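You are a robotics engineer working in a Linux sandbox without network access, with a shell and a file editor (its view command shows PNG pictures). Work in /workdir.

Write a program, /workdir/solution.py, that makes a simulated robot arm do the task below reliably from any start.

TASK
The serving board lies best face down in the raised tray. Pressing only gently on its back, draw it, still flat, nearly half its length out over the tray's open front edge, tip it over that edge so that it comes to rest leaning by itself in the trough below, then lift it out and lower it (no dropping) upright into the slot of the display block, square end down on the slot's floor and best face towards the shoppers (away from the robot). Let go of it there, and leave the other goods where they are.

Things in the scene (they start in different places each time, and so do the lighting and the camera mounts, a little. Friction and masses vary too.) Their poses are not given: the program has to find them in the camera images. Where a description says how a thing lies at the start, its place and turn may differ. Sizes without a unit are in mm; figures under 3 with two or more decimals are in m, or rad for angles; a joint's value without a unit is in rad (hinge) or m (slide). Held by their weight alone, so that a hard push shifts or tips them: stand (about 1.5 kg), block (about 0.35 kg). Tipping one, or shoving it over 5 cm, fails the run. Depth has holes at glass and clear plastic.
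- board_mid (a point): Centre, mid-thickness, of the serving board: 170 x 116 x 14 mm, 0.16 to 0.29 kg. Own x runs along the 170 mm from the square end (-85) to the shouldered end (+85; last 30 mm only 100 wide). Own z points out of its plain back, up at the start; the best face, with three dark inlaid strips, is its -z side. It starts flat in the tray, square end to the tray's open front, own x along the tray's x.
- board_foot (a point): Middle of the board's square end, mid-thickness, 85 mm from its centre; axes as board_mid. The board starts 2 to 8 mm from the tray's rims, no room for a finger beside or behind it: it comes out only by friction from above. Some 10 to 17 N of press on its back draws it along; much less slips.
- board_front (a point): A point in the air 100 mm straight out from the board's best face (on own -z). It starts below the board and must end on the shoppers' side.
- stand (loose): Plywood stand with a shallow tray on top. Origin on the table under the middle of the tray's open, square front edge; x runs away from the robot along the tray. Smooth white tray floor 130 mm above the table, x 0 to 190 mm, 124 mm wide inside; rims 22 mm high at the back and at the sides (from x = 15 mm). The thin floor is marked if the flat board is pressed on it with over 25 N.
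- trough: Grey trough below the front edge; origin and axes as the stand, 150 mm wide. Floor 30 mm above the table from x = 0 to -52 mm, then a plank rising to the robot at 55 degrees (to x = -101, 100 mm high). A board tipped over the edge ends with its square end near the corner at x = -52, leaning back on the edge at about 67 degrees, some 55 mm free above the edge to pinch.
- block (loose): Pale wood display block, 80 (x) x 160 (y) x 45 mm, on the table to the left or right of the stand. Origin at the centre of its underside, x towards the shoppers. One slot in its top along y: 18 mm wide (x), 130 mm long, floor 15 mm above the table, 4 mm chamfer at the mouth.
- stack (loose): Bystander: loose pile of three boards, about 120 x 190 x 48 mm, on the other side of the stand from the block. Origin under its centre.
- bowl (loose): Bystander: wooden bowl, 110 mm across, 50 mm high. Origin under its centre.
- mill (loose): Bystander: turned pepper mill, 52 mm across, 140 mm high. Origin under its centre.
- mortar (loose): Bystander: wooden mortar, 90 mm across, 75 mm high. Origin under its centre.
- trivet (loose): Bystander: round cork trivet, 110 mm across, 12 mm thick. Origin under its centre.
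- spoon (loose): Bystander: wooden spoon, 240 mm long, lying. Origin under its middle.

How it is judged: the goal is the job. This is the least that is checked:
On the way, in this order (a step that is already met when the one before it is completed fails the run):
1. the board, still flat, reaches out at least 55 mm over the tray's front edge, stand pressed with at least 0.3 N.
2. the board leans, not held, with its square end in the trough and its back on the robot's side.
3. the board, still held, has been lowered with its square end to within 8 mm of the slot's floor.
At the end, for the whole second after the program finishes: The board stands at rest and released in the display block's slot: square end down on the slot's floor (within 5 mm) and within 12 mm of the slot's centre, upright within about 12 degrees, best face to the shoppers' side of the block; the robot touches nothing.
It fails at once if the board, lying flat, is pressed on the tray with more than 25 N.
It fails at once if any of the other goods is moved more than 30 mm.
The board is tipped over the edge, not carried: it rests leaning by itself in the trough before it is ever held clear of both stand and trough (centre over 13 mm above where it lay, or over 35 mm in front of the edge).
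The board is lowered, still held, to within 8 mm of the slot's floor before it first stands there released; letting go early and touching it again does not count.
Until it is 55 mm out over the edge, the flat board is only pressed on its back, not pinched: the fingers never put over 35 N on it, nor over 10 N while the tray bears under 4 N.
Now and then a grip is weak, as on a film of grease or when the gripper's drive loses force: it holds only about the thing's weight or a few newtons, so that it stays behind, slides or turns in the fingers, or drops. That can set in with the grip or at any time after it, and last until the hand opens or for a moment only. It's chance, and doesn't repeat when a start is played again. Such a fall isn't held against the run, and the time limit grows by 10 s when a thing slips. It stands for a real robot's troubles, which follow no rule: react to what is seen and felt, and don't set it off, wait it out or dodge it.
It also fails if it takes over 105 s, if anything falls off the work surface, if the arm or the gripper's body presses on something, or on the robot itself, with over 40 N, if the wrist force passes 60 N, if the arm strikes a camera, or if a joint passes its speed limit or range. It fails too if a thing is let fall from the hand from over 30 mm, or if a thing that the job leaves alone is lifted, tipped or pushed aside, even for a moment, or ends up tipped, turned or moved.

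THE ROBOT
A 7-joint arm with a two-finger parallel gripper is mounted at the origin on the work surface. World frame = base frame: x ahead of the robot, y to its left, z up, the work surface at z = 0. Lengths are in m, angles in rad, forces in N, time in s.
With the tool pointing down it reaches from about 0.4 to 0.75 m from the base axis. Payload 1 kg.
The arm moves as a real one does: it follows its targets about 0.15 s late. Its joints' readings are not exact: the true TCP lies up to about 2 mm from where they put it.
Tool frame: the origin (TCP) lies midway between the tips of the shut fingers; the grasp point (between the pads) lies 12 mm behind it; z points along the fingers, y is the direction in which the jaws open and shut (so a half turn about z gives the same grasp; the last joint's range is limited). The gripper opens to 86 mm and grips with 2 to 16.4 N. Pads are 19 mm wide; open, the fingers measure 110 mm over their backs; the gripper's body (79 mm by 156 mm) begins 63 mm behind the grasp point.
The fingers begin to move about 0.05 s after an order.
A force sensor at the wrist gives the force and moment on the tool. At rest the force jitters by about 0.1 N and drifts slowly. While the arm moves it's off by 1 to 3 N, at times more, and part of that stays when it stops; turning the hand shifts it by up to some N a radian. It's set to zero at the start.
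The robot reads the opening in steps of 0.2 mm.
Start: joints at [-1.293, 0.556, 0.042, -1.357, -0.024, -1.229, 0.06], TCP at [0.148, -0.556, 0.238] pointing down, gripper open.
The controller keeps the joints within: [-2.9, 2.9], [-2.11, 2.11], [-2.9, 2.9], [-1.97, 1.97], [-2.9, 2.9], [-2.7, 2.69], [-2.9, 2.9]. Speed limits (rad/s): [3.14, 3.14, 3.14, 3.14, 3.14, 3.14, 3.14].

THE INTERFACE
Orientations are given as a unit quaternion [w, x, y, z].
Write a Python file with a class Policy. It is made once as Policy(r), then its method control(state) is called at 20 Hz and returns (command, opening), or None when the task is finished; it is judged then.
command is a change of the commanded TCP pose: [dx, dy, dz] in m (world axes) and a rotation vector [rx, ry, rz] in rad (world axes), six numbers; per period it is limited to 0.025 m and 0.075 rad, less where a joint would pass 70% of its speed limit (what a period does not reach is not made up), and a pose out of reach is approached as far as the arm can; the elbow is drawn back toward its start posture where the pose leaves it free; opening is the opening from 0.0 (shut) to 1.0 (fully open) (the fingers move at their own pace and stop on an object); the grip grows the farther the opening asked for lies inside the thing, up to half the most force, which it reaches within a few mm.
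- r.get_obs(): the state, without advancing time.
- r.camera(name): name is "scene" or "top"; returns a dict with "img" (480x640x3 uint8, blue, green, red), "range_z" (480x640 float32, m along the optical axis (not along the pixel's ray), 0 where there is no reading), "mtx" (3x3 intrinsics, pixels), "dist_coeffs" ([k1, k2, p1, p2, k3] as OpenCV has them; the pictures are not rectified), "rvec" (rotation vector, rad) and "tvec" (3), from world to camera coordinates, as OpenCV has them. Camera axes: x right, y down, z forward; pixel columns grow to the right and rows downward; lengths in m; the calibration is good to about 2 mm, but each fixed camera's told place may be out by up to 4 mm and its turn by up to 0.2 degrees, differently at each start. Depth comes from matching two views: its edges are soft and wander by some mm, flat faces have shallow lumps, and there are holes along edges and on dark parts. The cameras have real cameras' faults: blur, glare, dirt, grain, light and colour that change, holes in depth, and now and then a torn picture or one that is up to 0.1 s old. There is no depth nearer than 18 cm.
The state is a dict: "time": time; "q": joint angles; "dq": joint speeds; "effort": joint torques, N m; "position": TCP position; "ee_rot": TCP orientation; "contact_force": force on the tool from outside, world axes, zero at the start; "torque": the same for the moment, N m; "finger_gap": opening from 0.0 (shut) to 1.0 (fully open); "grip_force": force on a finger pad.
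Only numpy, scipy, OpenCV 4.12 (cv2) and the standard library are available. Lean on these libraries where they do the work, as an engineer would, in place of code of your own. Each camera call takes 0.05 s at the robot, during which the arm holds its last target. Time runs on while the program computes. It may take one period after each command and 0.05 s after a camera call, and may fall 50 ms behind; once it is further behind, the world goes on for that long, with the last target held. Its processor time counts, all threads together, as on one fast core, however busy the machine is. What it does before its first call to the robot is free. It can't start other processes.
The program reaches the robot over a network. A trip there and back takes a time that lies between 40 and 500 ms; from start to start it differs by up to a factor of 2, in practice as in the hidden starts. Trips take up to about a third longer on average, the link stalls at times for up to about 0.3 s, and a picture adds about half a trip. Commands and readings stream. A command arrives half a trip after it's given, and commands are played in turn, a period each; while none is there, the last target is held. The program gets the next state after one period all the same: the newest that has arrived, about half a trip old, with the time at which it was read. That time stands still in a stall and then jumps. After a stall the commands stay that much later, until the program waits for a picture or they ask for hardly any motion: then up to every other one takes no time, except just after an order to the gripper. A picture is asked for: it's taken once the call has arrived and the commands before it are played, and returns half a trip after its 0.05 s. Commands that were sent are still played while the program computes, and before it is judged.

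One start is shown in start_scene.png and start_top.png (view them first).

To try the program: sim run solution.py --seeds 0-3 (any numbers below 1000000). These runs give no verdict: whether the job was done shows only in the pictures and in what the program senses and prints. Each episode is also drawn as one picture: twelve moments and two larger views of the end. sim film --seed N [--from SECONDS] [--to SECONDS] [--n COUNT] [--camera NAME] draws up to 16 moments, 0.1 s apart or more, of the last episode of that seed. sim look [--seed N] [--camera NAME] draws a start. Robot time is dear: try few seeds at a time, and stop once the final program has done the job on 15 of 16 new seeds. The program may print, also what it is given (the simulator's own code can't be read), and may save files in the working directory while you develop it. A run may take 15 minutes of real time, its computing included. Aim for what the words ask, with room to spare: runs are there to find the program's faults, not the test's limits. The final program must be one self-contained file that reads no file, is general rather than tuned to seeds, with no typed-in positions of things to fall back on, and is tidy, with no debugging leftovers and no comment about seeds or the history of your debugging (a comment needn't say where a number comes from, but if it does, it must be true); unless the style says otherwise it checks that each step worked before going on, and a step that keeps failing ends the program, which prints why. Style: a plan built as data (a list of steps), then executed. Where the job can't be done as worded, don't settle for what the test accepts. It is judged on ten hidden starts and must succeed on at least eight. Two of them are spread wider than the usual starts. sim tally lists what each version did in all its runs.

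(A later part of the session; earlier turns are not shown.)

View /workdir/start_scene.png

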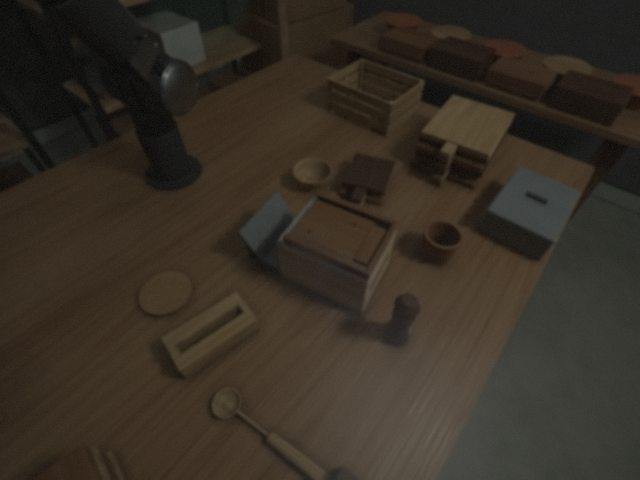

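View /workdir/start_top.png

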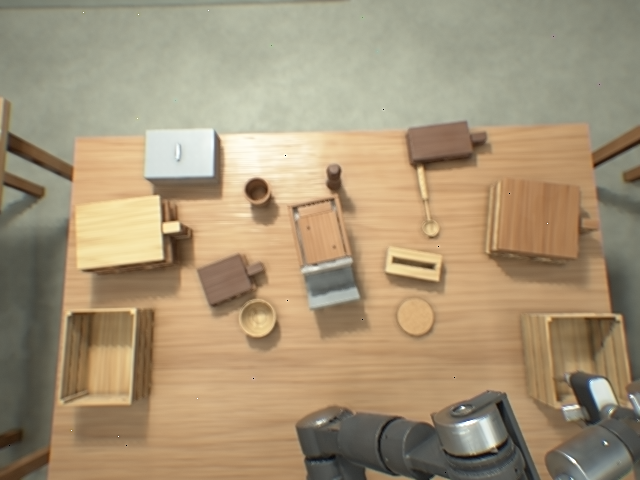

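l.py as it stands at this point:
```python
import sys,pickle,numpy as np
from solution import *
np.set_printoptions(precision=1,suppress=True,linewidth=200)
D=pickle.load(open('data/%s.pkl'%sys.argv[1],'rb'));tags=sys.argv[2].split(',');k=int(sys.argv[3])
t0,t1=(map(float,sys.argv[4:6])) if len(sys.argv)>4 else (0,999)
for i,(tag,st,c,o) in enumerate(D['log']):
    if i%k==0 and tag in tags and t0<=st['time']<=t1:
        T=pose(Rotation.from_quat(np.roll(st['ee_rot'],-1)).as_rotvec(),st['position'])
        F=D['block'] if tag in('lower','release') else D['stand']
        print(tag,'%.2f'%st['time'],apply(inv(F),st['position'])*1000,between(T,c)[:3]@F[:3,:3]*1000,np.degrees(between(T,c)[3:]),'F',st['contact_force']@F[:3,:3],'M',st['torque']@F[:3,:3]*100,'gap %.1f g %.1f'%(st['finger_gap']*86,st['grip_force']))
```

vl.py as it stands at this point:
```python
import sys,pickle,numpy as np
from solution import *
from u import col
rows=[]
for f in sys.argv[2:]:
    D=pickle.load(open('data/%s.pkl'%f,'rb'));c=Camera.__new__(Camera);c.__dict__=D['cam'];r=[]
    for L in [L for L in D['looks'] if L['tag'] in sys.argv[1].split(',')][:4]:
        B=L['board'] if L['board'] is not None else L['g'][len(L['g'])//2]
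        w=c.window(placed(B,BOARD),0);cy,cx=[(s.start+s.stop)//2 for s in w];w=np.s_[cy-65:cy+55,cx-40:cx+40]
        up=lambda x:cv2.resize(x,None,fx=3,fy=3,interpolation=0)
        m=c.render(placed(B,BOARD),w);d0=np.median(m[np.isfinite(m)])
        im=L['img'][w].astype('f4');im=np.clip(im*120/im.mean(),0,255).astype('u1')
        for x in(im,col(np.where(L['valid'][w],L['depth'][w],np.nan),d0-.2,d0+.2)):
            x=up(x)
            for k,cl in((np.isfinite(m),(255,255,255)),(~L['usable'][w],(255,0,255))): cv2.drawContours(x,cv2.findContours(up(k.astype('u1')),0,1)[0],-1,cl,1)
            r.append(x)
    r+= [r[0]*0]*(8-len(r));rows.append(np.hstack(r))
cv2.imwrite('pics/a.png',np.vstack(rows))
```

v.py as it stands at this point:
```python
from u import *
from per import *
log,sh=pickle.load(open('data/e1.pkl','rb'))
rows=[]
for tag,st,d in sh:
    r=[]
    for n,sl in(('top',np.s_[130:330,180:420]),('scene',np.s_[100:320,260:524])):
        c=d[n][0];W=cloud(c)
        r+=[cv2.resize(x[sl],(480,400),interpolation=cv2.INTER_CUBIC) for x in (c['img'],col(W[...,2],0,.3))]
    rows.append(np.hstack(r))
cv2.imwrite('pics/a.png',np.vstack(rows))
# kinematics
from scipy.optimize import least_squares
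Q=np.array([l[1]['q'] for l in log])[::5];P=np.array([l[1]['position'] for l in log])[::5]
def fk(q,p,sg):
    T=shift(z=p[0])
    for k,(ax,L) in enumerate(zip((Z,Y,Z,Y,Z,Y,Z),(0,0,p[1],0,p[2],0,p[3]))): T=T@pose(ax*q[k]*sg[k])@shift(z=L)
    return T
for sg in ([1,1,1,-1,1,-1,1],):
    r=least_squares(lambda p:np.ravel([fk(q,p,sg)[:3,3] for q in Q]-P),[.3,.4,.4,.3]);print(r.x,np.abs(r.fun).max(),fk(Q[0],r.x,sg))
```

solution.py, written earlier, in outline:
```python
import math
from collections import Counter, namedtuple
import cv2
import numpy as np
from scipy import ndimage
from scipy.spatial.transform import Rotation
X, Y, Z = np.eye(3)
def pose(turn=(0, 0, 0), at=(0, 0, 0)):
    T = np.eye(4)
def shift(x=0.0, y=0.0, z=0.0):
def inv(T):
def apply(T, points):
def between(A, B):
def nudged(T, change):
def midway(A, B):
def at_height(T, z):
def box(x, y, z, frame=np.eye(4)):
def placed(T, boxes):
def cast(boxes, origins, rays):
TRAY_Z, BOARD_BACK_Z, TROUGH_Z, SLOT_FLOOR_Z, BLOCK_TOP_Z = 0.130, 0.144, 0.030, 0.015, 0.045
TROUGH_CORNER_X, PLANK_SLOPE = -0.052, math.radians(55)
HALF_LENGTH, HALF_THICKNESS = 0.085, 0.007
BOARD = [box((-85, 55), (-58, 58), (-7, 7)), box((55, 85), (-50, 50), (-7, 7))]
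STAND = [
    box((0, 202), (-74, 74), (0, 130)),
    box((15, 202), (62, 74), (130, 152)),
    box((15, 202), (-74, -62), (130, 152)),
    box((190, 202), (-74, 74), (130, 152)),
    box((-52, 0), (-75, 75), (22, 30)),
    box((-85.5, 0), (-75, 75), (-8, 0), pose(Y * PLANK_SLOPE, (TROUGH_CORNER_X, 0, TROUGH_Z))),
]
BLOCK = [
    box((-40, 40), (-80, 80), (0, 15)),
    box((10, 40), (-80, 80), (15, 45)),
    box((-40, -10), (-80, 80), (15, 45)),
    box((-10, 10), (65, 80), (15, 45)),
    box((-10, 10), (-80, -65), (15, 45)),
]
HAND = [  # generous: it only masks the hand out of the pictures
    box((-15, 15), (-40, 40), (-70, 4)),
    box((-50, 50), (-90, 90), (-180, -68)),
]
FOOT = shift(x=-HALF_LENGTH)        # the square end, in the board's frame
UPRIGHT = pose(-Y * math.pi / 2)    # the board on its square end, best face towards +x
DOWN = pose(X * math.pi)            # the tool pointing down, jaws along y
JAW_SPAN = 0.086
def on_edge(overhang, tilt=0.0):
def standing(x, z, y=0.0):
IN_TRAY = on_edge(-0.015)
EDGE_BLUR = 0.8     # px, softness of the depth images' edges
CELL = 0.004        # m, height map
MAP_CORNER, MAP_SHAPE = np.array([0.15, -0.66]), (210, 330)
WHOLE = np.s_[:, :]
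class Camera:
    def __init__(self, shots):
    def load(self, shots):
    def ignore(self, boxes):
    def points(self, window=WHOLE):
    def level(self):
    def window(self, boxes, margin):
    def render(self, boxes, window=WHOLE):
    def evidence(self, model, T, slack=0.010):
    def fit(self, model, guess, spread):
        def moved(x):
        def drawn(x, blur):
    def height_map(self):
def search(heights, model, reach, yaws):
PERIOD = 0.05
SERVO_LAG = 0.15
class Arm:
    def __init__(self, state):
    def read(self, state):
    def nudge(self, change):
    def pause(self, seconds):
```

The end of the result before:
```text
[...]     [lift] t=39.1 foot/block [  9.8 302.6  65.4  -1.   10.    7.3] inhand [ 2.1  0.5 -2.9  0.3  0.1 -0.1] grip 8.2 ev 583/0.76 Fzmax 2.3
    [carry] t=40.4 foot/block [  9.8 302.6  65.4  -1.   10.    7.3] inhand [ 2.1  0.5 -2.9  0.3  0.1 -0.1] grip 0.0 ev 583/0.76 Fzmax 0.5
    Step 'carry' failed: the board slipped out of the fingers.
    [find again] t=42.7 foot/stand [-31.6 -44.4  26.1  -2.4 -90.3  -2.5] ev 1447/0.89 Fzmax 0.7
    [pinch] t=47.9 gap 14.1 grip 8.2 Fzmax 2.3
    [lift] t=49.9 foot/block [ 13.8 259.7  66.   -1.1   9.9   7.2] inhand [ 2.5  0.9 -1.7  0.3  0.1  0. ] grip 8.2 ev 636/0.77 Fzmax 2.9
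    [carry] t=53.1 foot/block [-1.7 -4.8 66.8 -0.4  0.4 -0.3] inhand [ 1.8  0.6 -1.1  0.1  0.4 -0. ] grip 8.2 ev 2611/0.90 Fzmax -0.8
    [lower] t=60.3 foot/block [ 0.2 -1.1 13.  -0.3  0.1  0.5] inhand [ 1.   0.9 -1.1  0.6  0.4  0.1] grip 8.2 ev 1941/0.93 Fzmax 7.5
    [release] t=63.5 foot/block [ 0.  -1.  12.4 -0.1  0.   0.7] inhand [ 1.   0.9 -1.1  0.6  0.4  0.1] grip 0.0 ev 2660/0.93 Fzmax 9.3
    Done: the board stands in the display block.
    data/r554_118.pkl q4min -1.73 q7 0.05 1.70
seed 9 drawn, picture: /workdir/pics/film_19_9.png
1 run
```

```bash
cd /workdir; python3 l.py r511_106 draw 2 9.5 12.2; python3 l.py r525_122 lower 3 51 64; python3 vl.py carry,lower,release r525_122
```

View /workdir/pics/film_17_7.png

```text
draw 9.52 [135.4   0.4 146.9] [-0.2  3.1 -6.1] [0.  0.5 0.1] F [ 3.1  0.4 -0. ] M [ 2.1 -1.5 -3.3] gap 0.5 g 0.0
draw 9.61 [135.5   0.3 146.6] [-0.5  3.1 -6.3] [0.  0.5 0.1] F [3.  0.4 0. ] M [ 1.5 -1.3 -3.6] gap 0.5 g 0.0
draw 9.72 [135.7   0.2 146.2] [-0.8  3.2 -6.5] [0.  0.6 0.1] F [3.  0.1 0.4] M [ 2.3 -0.8 -3.7] gap 0.5 g 0.0
draw 9.81 [135.9   0.1 145.9] [-1.1  3.3 -6.7] [0.  0.6 0.1] F [3.4 0.1 0.3] M [ 1.9 -1.7 -3.1] gap 0.5 g 0.0
draw 9.91 [136.1   0.  145.5] [-1.5  3.4 -6.9] [0.  0.7 0.1] F [3.  0.1 0.2] M [ 2.3 -0.6 -2.1] gap 0.5 g 0.0
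draw 9.98 [136.1  -0.  145.1] [-1.7  3.4 -7. ] [0.  0.7 0.1] F [ 3.3 -0.2 -0.1] M [ 2.3 -1.3 -4.2] gap 0.5 g 0.0
draw 10.11 [135.4  -0.1 144.2] [-1.1  3.6 -6.7] [0.  0.7 0.1] F [2.9 0.5 1. ] M [ 4.8  0.2 -2.9] gap 0.5 g 0.4
draw 10.21 [135.5  -0.1 144.2] [-2.3  3.6 -6.8] [0.  0.7 0. ] F [3.  0.4 2.9] M [ 7.4  4.2 -2.4] gap 0.5 g 1.5
draw 10.31 [135.5  -0.1 144.2] [-3.7  3.6 -6.8] [0.  0.8 0. ] F [2.7 0.6 5.1] M [11.9  9.2 -3. ] gap 0.5 g 2.5
draw 10.41 [135.4  -0.1 144.1] [-5.2  3.6 -6.8] [0.  0.8 0. ] F [2.5 0.7 7. ] M [14.8 14.2 -3.4] gap 0.5 g 3.5
draw 10.49 [135.5  -0.1 144.1] [-6.8  3.6 -6.8] [0.  0.8 0. ] F [2.2 0.7 8.1] M [16.  17.8 -2.4] gap 0.5 g 4.0
draw 10.62 [135.5  -0.1 144.1] [-8.6  3.6 -6.7] [0.  0.8 0. ] F [2.3 0.6 9.7] M [17.1 21.6 -3. ] gap 0.5 g 4.7
draw 10.71 [135.5  -0.1 144.1] [-10.6   3.7  -6.5] [0.  0.9 0. ] F [ 2.3  0.9 12.1] M [20.8 16.9 -3.8] gap 0.5 g 6.0
draw 10.81 [135.4  -0.1 144. ] [-12.8   3.7  -6.2] [0.  1.1 0. ] F [ 2.5  1.3 16. ] M [24.8 12.3 -4.3] gap 0.5 g 7.9
draw 10.91 [135.4  -0.1 144. ] [-14.    3.7  -5.7] [0.  1.2 0. ] F [ 3.   1.2 19.2] M [26.2  3.3 -4.1] gap 0.5 g 9.6
draw 11.02 [135.4  -0.2 144. ] [-16.6   3.7  -5.3] [-0.   1.5  0. ] F [ 5.4  1.5 17.6] M [ 24.7 -38.4  -3.3] gap 0.5 g 8.7
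draw 11.02 [135.4  -0.2 144. ] [-16.6   3.7  -5.3] [-0.   1.5  0. ] F [ 5.4  1.5 17.6] M [ 24.7 -38.4  -3.3] gap 0.5 g 8.7
draw 11.02 [135.4  -0.2 144. ] [-16.6   3.7  -5.3] [-0.   1.5  0. ] F [ 5.4  1.5 17.6] M [ 24.7 -38.4  -3.3] gap 0.5 g 8.7
draw 11.31 [131.9  -0.7 144.1] [-15.9   4.3  -5.3] [-0.   1.8  0. ] F [ 8.1  0.7 14.3] M [ 11.  -96.9  -4.8] gap 0.5 g 7.0
draw 11.42 [129.8  -0.8 144.1] [-16.8   4.5  -5.3] [-0.   1.7  0.1] F [ 8.3  0.5 13.5] M [ 11.2 -95.3  -4.9] gap 0.5 g 6.8
draw 11.51 [127.5  -1.  144.1] [-17.4   4.7  -5.2] [0.  1.6 0.1] F [ 7.5  0.5 13.2] M [  6.9 -86.1  -4.4] gap 0.5 g 6.5
draw 11.61 [126.9  -1.  144.1] [-19.9   4.8  -5.3] [0.  1.6 0.1] F [ 8.   0.1 13. ] M [  8.6 -88.   -4. ] gap 0.5 g 6.4
draw 11.72 [126.8  -1.  144.1] [-22.7   5.   -5.3] [-0.   1.7  0.1] F [ 8.7  0.3 12.7] M [  7.6 -99.2  -4.4] gap 0.5 g 6.3
draw 11.81 [124.4  -1.1 144.1] [-23.3   5.1  -5.2] [0.  1.6 0.1] F [ 7.8 -0.  13.4] M [  5.7 -89.   -5.1] gap 0.5 g 6.5
draw 11.91 [121.6  -1.1 144.1] [-23.5   5.2  -5.3] [0.  1.6 0.1] F [ 7.9 -0.2 12.9] M [  5.3 -88.9  -3.9] gap 0.5 g 6.4
draw 12.02 [118.3  -1.1 144.1] [-23.3   5.3  -5.3] [0.  1.6 0.1] F [ 8.2 -0.1 12.8] M [  3.8 -88.3  -3.8] gap 0.5 g 6.4
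draw 12.12 [115.3  -1.  144.1] [-23.3   5.4  -5.3] [0.  1.6 0. ] F [ 7.8  0.6 12.9] M [  3.1 -87.9  -3.3] gap 0.5 g 6.3
lower 51.69 [ -0.3  -3.9 201.4] [-0.4  3.9 -4.7] [-0.4  0.2 -0. ] F [-1.9 -1.1 -1.7] M [-0.5  6.2  2.9] gap 14.1 g 8.2
lower 51.84 [ -0.4  -3.9 201.4] [ -0.4   3.7 -10.6] [-0.4  0.5 -0.1] F [-1.9 -0.9 -1.5] M [0.9 6.1 2.9] gap 14.1 g 8.2
lower 51.98 [ -0.2  -3.8 199.9] [ -0.6   3.4 -15.1] [-0.3  0.6 -0.3] F [-2.2 -1.2 -1.4] M [-2.9  8.4  2.8] gap 14.1 g 8.2
lower 52.14 [  0.5  -1.5 195. ] [ -1.4   1.2 -11.9] [-0.5  0.7 -0.3] F [-1.9 -0.5 -1.8] M [-0.   2.6  2.3] gap 14.1 g 8.2
lower 52.29 [ -1.6  -1.5 188.6] [ 0.7  1.1 -5.4] [-0.5  0.3 -0.2] F [-2.1 -0.9 -1.7] M [-0.5  5.3  3.4] gap 14.1 g 8.2
lower 52.42 [ -2.2  -1.3 186.5] [ 1.3  1.  -3.4] [-0.6  0.1 -0.2] F [-2.  -1.1 -1.7] M [-0.1  5.6  3.6] gap 14.1 g 8.2
lower 52.59 [ -1.8  -2.1 186.4] [ 1.   1.9 -3.6] [-0.6  0.2 -0.1] F [-2.  -0.8 -1.8] M [0.6 4.9 3.2] gap 14.1 g 8.2
lower 52.74 [ -1.4  -2.9 186.5] [ 0.7  3.3 -4.4] [-0.7  0.3 -0.1] F [-2.2 -0.8 -1.9] M [1.  4.8 3. ] gap 14.1 g 8.2
lower 52.89 [ -1.1  -3.4 185.8] [ 0.5  4.4 -4.5] [-0.8  0.3 -0. ] F [-1.6 -0.5 -1.8] M [1.4 3.8 3.4] gap 14.1 g 8.2
lower 53.03 [ -1.3  -3.8 183.6] [ 0.8  5.7 -2.6] [-0.7  0.1 -0. ] F [-1.9 -0.6 -1.9] M [2.6 3.5 2.7] gap 14.1 g 8.2
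lower 53.19 [ -1.2  -4.3 182.5] [ 0.9  7.1 -1.4] [-0.6 -0.1  0.1] F [-1.8 -0.6 -1.8] M [1.  3.8 3.2] gap 14.1 g 8.2
lower 53.34 [  0.5  -3.7 183.5] [-1.   7.4 -2.4] [-0.6  0.   0.3] F [-2.  -0.8 -1.8] M [1.4 4.2 2.1] gap 14.1 g 8.2
lower 53.49 [  0.5  -2.1 183.8] [-1.4  6.4 -2.8] [-0.6  0.1  0.3] F [-1.8 -0.5 -1.6] M [1.8 4.7 2.7] gap 14.1 g 8.2
lower 53.64 [ -0.2  -0.4 184. ] [-0.8  4.8 -3.1] [-0.5  0.1  0.1] F [-2.  -0.9 -1.4] M [0.1 4.8 3. ] gap 14.1 g 8.2
lower 53.77 [ -0.7   0.5 184. ] [-0.3  3.7 -4. ] [-0.5  0.2  0. ] F [-1.9 -1.1 -1.5] M [1.2 5.1 3.2] gap 14.1 g 8.2
lower 53.93 [ -0.9   0.8 183.9] [-0.1  3.2 -5.4] [-0.5  0.2 -0. ] F [-1.9 -0.7 -1.6] M [0.9 4.7 3.3] gap 14.1 g 8.2
lower 54.09 [ -0.6   0.1 183.4] [-0.5  3.7 -6.4] [-0.4  0.2  0. ] F [-1.7 -1.  -1.6] M [-0.2  4.8  2.8] gap 14.1 g 8.2
lower 54.23 [  0.2   0.7 182.7] [-1.4  2.9 -7.2] [-0.5  0.4  0. ] F [-1.8 -0.6 -1.8] M [2.  3.6 3.4] gap 14.1 g 8.2
lower 54.38 [  1.1   1.  182. ] [-2.7  2.3 -7.9] [-0.6  0.5  0.1] F [-1.6 -0.8 -1.5] M [2.1 2.4 2.7] gap 14.1 g 8.2
lower 54.54 [  0.1  -0.1 179.3] [-2.   3.2 -6.7] [-0.4  0.4  0.1] F [-2.  -0.8 -1.7] M [1.4 4.8 2.5] gap 14.1 g 8.2
lower 54.68 [ -0.8  -0.4 177.6] [-1.2  3.5 -6.5] [-0.4  0.3  0.1] F [-2.  -1.  -1.9] M [1.1 5.4 3.6] gap 14.1 g 8.2
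lower 54.82 [ -1.2  -0.3 176.5] [-0.7  3.4 -6.9] [-0.5  0.3  0. ] F [-1.9 -0.8 -0.6] M [-1.7 10.4  1.3] gap 14.1 g 8.2
lower 54.99 [ -1.    0.2 176.1] [-0.9  2.8 -3.5] [-0.6  0.4  0.1] F [-2.3 -0.5  3.2] M [ 2.4 23.2 -0.2] gap 14.1 g 8.2
lower 55.14 [ -0.8   1.1 175.7] [-1.1  2.  -3.1] [-0.7  0.4  0. ] F [-2.2  0.5  5.9] M [16.5 26.6 -1.2] gap 14.1 g 8.2
lower 56.10 [ -2.5  -1.3 173.7] [0.5 3.8 1. ] [-0.3 -0.   0. ] F [-2.  -0.9 -2. ] M [1.3 1.8 3.1] gap 13.9 g 8.2
lower 56.25 [ -2.2  -1.  175.3] [-0.   1.3  6.8] [-0.3  0.1  0. ] F [-1.9 -0.7 -1.8] M [1.6 3.5 2.5] gap 13.9 g 8.2
lower 56.39 [ -2.7  -1.5 177.7] [ 0.2 -0.  10.5] [-0.1  0.1  0. ] F [-1.5 -0.7 -1.9] M [-0.   1.9  2. ] gap 13.9 g 8.2
lower 56.53 [ -3.7  -1.6 184.7] [1.3 0.3 4. ] [-0.3  0.1 -0.1] F [-2.2 -1.  -1.9] M [3.3 6.  2.9] gap 13.9 g 8.2
lower 56.69 [ -2.4  -4.6 191.3] [ 0.4  4.5 -2.6] [-0.2 -0.2 -0.1] F [-1.5 -1.4 -1.1] M [-1.9  3.6  2. ] gap 13.9 g 8.2
lower 56.85 [ -2.4  -4.9 192.1] [ 0.7  5.4 -3.4] [-0.2 -0.5 -0.1] F [-1.9 -0.5 -2. ] M [-0.2  5.5  2.3] gap 13.9 g 8.2
lower 56.95 [ -0.7  -3.4 193. ] [-0.9  4.  -4.3] [-0.5 -0.1 -0.1] F [-1.5 -0.6 -2. ] M [2.7 3.  3.3] gap 13.9 g 8.2
lower 57.13 [ -0.4  -2.6 192.7] [-1.3  3.2 -4. ] [-0.7  0.1  0.1] F [-2.1 -0.9 -1.9] M [-1.6  5.2  3.2] gap 13.9 g 8.2
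lower 58.00 [ -1.5  -3.  191.7] [-0.1  3.6 -3.8] [-0.5  0.2  0. ] F [-1.8 -0.9 -1.9] M [0.3 5.1 2.8] gap 13.9 g 8.2
lower 58.14 [ -1.5  -3.  191.7] [ 0.   3.4 -6.7] [-0.5  0.2  0. ] F [-1.9 -0.7 -1.8] M [0.  6.1 2.8] gap 13.9 g 8.2
lower 58.27 [ -1.4  -2.9 191.3] [-0.1  3.2 -8.1] [-0.5  0.3  0. ] F [-2.  -0.7 -1.8] M [-0.4  5.6  2.9] gap 13.9 g 8.2
lower 58.45 [ -1.2  -3.  190. ] [-0.3  3.4 -6.8] [-0.5  0.4  0. ] F [-2.  -0.9 -1.4] M [-0.5  7.3  3.1] gap 13.9 g 8.2
lower 58.59 [ -0.9  -3.3 189.5] [-0.5  3.6 -6.3] [-0.6  0.4  0.1] F [-1.9 -1.3 -1.9] M [-1.4  5.6  2.4] gap 13.9 g 8.2
lower 58.75 [ -0.7  -3.2 189.2] [-0.8  3.5 -6. ] [-0.6  0.4  0.1] F [-2.  -1.  -1.6] M [-1.1  4.8  3.1] gap 13.9 g 8.2
lower 58.90 [ -1.1  -3.2 187.3] [-0.4  4.4 -5.2] [-0.6  0.4  0. ] F [-1.9 -0.8 -2. ] M [1.7 5.2 3.5] gap 13.9 g 8.2
lower 59.04 [ -1.   -3.4 186.4] [-0.6  5.5 -5.3] [-0.7  0.4  0. ] F [-1.9 -0.8 -1.5] M [0.2 4.5 2. ] gap 13.9 g 8.2
lower 59.20 [ -1.5  -3.6 184. ] [-0.2  6.6 -3.2] [-0.6  0.2  0. ] F [-1.8 -1.  -1.6] M [0.3 5.6 2.7] gap 13.9 g 8.2
lower 59.34 [ -2.6  -3.8 182.2] [ 1.   7.9 -1.4] [-0.5 -0.1  0.1] F [-2.5 -1.4 -1.8] M [-2.6  6.9  2.5] gap 13.9 g 8.2
lower 59.50 [ -1.8  -1.5 183.1] [ 0.5  6.2 -2.1] [-0.6  0.   0.1] F [-1.9 -1.2 -1.7] M [0.6 4.6 3.1] gap 13.9 g 8.2
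lower 59.64 [ -1.3  -0.5 183.6] [-0.1  5.2 -2.6] [-0.5  0.1  0.1] F [-2.  -0.8 -1.5] M [0.3 4.7 1.9] gap 13.9 g 8.2
lower 59.79 [ -1.    0.2 183.9] [-0.5  4.6 -4.4] [-0.5  0.2  0.1] F [-1.7 -0.9 -1.9] M [1.2 4.3 2.8] gap 13.9 g 8.2
lower 59.93 [ -0.8   0.2 183.9] [-0.8  4.6 -5.9] [-0.5  0.2  0.1] F [-1.8 -1.1 -1.6] M [0.9 4.6 2.3] gap 13.9 g 8.2
lower 60.10 [ -1.1   0.3 183. ] [-0.7  4.5 -6.4] [-0.4  0.2  0.1] F [-2.  -1.  -1.6] M [-0.8  6.2  1.6] gap 13.9 g 8.2
lower 60.25 [ -0.4   1.2 182.1] [-1.6  3.4 -7.1] [-0.5  0.3  0.1] F [-2.2 -0.9 -1.7] M [1.5 6.1 3. ] gap 13.9 g 8.2
lower 60.38 [  0.2   2.  181.5] [-2.5  2.3 -7.8] [-0.7  0.5  0.1] F [-2.2 -0.5 -1.6] M [1.6 4.1 2.7] gap 13.9 g 8.2
lower 60.52 [ -0.8   1.4 179.2] [-1.7  2.7 -7.1] [-0.6  0.4  0.1] F [-1.8 -1.  -2. ] M [-0.   6.6  3.3] gap 13.9 g 8.2
lower 60.52 [ -0.8   1.4 179.2] [-1.7  2.7 -7.1] [-0.6  0.4  0.1] F [-1.8 -1.  -2. ] M [-0.   6.6  3.3] gap 13.9 g 8.2
lower 60.83 [ -2.1   0.7 176.3] [-0.3  3.3 -5.7] [-0.5  0.2  0. ] F [-1.8 -0.9 -1.9] M [0.2 5.5 2.4] gap 13.9 g 8.2
lower 61.00 [ -2.3   0.6 175.4] [ 0.1  3.3 -6.2] [-0.5  0.2 -0. ] F [-2.  -0.9 -1.9] M [0.8 5.8 2.7] gap 13.9 g 8.2
lower 61.14 [ -2.3   0.7 174.2] [ 0.3  3.1 -6.5] [-0.5  0.2 -0. ] F [-1.8 -0.9 -1.6] M [0.4 5.2 3.2] gap 13.9 g 8.2
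lower 61.30 [ -2.4   0.8 172.6] [ 0.5  2.9 -6.3] [-0.5  0.1 -0.1] F [-1.8 -1.  -1.7] M [0.5 5.  2.3] gap 13.9 g 8.2
lower 61.45 [ -2.3   0.9 171.1] [ 0.6  2.7 -6.8] [-0.5  0.1 -0.1] F [-1.8 -1.1 -1.6] M [1.7 4.7 3.6] gap 13.9 g 8.2
lower 61.60 [ -1.9   0.4 169.7] [ 0.2  3.2 -8.3] [-0.5  0.2 -0.1] F [-2.2 -0.9 -1.9] M [1.6 6.4 3.7] gap 13.9 g 8.2
lower 61.75 [ -1.4   0.  168.1] [-0.3  3.6 -9.7] [-0.5  0.2  0. ] F [-2.  -1.2 -1.7] M [1.2 5.7 2.3] gap 13.9 g 8.2
lower 61.90 [ -1.4  -0.2 165.2] [-0.3  3.8 -9.7] [-0.5  0.2  0. ] F [-1.7 -0.7 -1.6] M [0.7 5.7 1.6] gap 13.9 g 8.2
lower 62.05 [ -1.2  -0.4 162.3] [-0.4  4.  -9.8] [-0.5  0.2  0.1] F [-1.7 -0.8 -1.9] M [0.6 4.7 3.5] gap 13.9 g 8.2
lower 62.20 [ -1.6   0.1 159.3] [-0.   3.5 -9.8] [-0.5  0.2  0. ] F [-1.8 -0.9 -1.6] M [2.  5.8 2.7] gap 13.9 g 8.2
lower 62.34 [ -1.5  -0.1 156.6] [-0.2  3.7 -9.3] [-0.5  0.2  0. ] F [-1.9 -0.8 -2. ] M [0.2 5.  3.2] gap 13.9 g 8.2
lower 62.50 [ -1.5  -0.1 153.5] [-0.2  3.7 -7.2] [-0.5  0.2  0. ] F [-1.7 -1.2 -2. ] M [0.8 4.8 2.7] gap 13.9 g 8.2
lower 62.64 [ -1.5  -0.2 150.9] [-0.1  3.8 -5.6] [-0.5  0.2  0. ] F [-1.8 -1.  -1.7] M [0.4 4.9 3.3] gap 13.9 g 8.2
lower 62.79 [ -1.4  -0.1 149.8] [-0.3  3.7 -5.4] [-0.5  0.2  0. ] F [-2.  -0.9 -1.9] M [1.2 5.2 2.7] gap 13.9 g 8.2
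lower 62.94 [ -1.4  -0.1 148.8] [-0.3  3.7 -5.4] [-0.5  0.2  0. ] F [-1.9 -1.  -1.5] M [1.3 4.7 2.8] gap 13.9 g 8.2
lower 63.10 [ -1.4  -0.1 147.7] [-0.3  3.7 -5.3] [-0.5  0.2  0. ] F [-1.8 -1.  -1.8] M [1.4 5.3 2.3] gap 13.9 g 8.2
lower 63.25 [ -1.4  -0.1 146.7] [-0.3  3.7 -5.3] [-0.5  0.2  0. ] F [-2.  -1.  -1.7] M [0.5 4.9 2.5] gap 13.9 g 8.2
lower 63.40 [ -1.2  -0.2 146.2] [-0.4  3.8 -5.8] [-0.5  0.2  0. ] F [-2.1 -1.2  0.4] M [ 0.2 13.9  3.3] gap 13.9 g 8.2
lower 63.54 [ -1.   -0.2 146.2] [-0.6  3.8 -4.1] [-0.5  0.2  0. ] F [-2.8 -1.8  3.1] M [-8.1 32.6  3. ] gap 14.1 g 8.2
lower 63.70 [ -0.8  -0.1 146.1] [-0.9  3.7 -4.1] [-0.5  0.3  0. ] F [-3.5 -2.4  7.3] M [-17.6  54.1   3.2] gap 14.1 g 8.2
```

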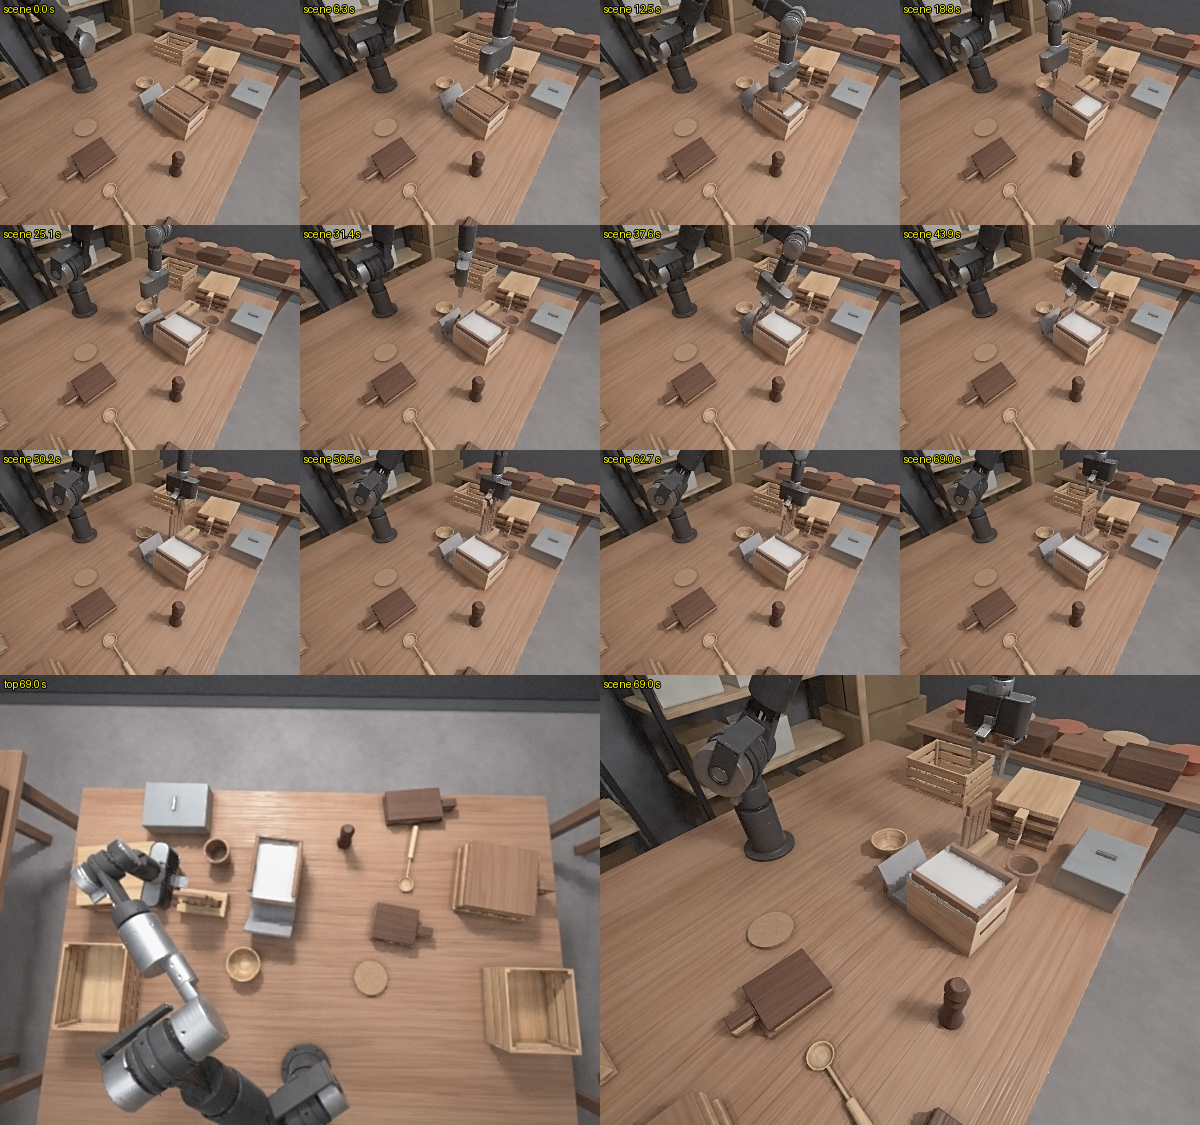

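```bash
cd /workdir; cat > m.py <<'E'
import pickle,glob,numpy as np,os
from solution import *
np.set_printoptions(precision=1,suppress=True,linewidth=200)
for f in sorted(glob.glob('data/r*.pkl'),key=os.path.getmtime):
    D=pickle.load(open(f,'rb'));L=[l[1] for l in D['log'] if l[0]=='lower']
    if not L: continue
    z=np.array([s['position'][2] for s in L]);F=np.array([s['contact_force'] for s in L])@D['block'][:3,:3];F-=np.median(F,0);m=z>z[-1]+.008
    k=np.argmax(np.linalg.norm(F,axis=1)*m)
    print(f,'blocky %.2f'%D['block'][1,3],F[k],'at',round((z[k]-z[-1])*1000+15),'tcp x',(apply(inv(D['block']),L[k]['position'])*1000)[:2])
E
python3 m.py; cat > v.py <<'E'
import pickle
from solution import *
D=pickle.load(open('data/r525_122.pkl','rb'));c=Camera.__new__(Camera);c.__dict__=D['cam']
Ls=[L for L in D['looks']]
w=c.window(placed(D['block'],BLOCK),25);r=[]
for L in [Ls[0]]+Ls[-5:]:
    im=L['img'][w].astype('f4');x=cv2.resize(np.clip(im*120/im.mean(),0,255).astype('u1'),None,fx=6,fy=6,interpolation=cv2.INTER_CUBIC)
    def poly(P,cl):
        uv=cv2.projectPoints(apply(inv(c.T),P),np.zeros(3),np.zeros(3),c.mtx,c.dist)[0][:,0];cv2.polylines(x,[((uv-[w[1].start,w[0].start]+.5)*6).astype('i4')],True,cl)
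    for a,b in((.04,.08),(.013,.065)): poly(apply(D['block'],[(a,b,.045),(a,-b,.045),(-a,-b,.045),(-a,b,.045)]),(255,0,0))
    poly(apply(L['board'],[(.05,-.058,.007),(-.085,-.058,.007),(-.085,-.058,-.007),(-.085,.058,-.007),(.05,.058,-.007),(.05,-.058,-.007)]),(0,255,0))
    r.append(x)
cv2.imwrite('pics/a.png',np.vstack([np.hstack(r[:3]),np.hstack(r[3:])]))
E
python3 v.py
```

View /workdir/pics/a.png

```text
data/r501_114.pkl blocky -0.15 [ 0.2 -0.1 -0.5] at 69 tcp x [-8.5 -3.8]
data/r538_-12.pkl blocky 0.27 [-0.4  0.7  0.1] at 60 tcp x [-1.7 -2.2]
data/r532_-80.pkl blocky -0.36 [-0.   0.6 -0. ] at 55 tcp x [-0.8 -2.9]
data/r529_53.pkl blocky 0.32 [-0.9  0.1 -0.1] at 55 tcp x [-3.4 -5. ]
data/r530_133.pkl blocky -0.18 [-0.2 -0.7 -0.3] at 28 tcp x [-2.   0.5]
data/r471_-85.pkl blocky -0.37 [ 1.  -0.  -0.1] at 24 tcp x [-3.2  0.8]
data/r541_113.pkl blocky 0.36 [-0.5  0.4  0.3] at 58 tcp x [ 0.7 -6.3]
data/r525_122.pkl blocky 0.36 [-0.3  1.4  7.6] at 45 tcp x [-0.8  1.1]
data/r511_106.pkl blocky -0.24 [-0.3 -0.4  3. ] at 56 tcp x [-1.  -1.7]
data/r554_118.pkl blocky -0.20 [-0.7  0.1 -0.6] at 64 tcp x [-0.2 -5.2]
```

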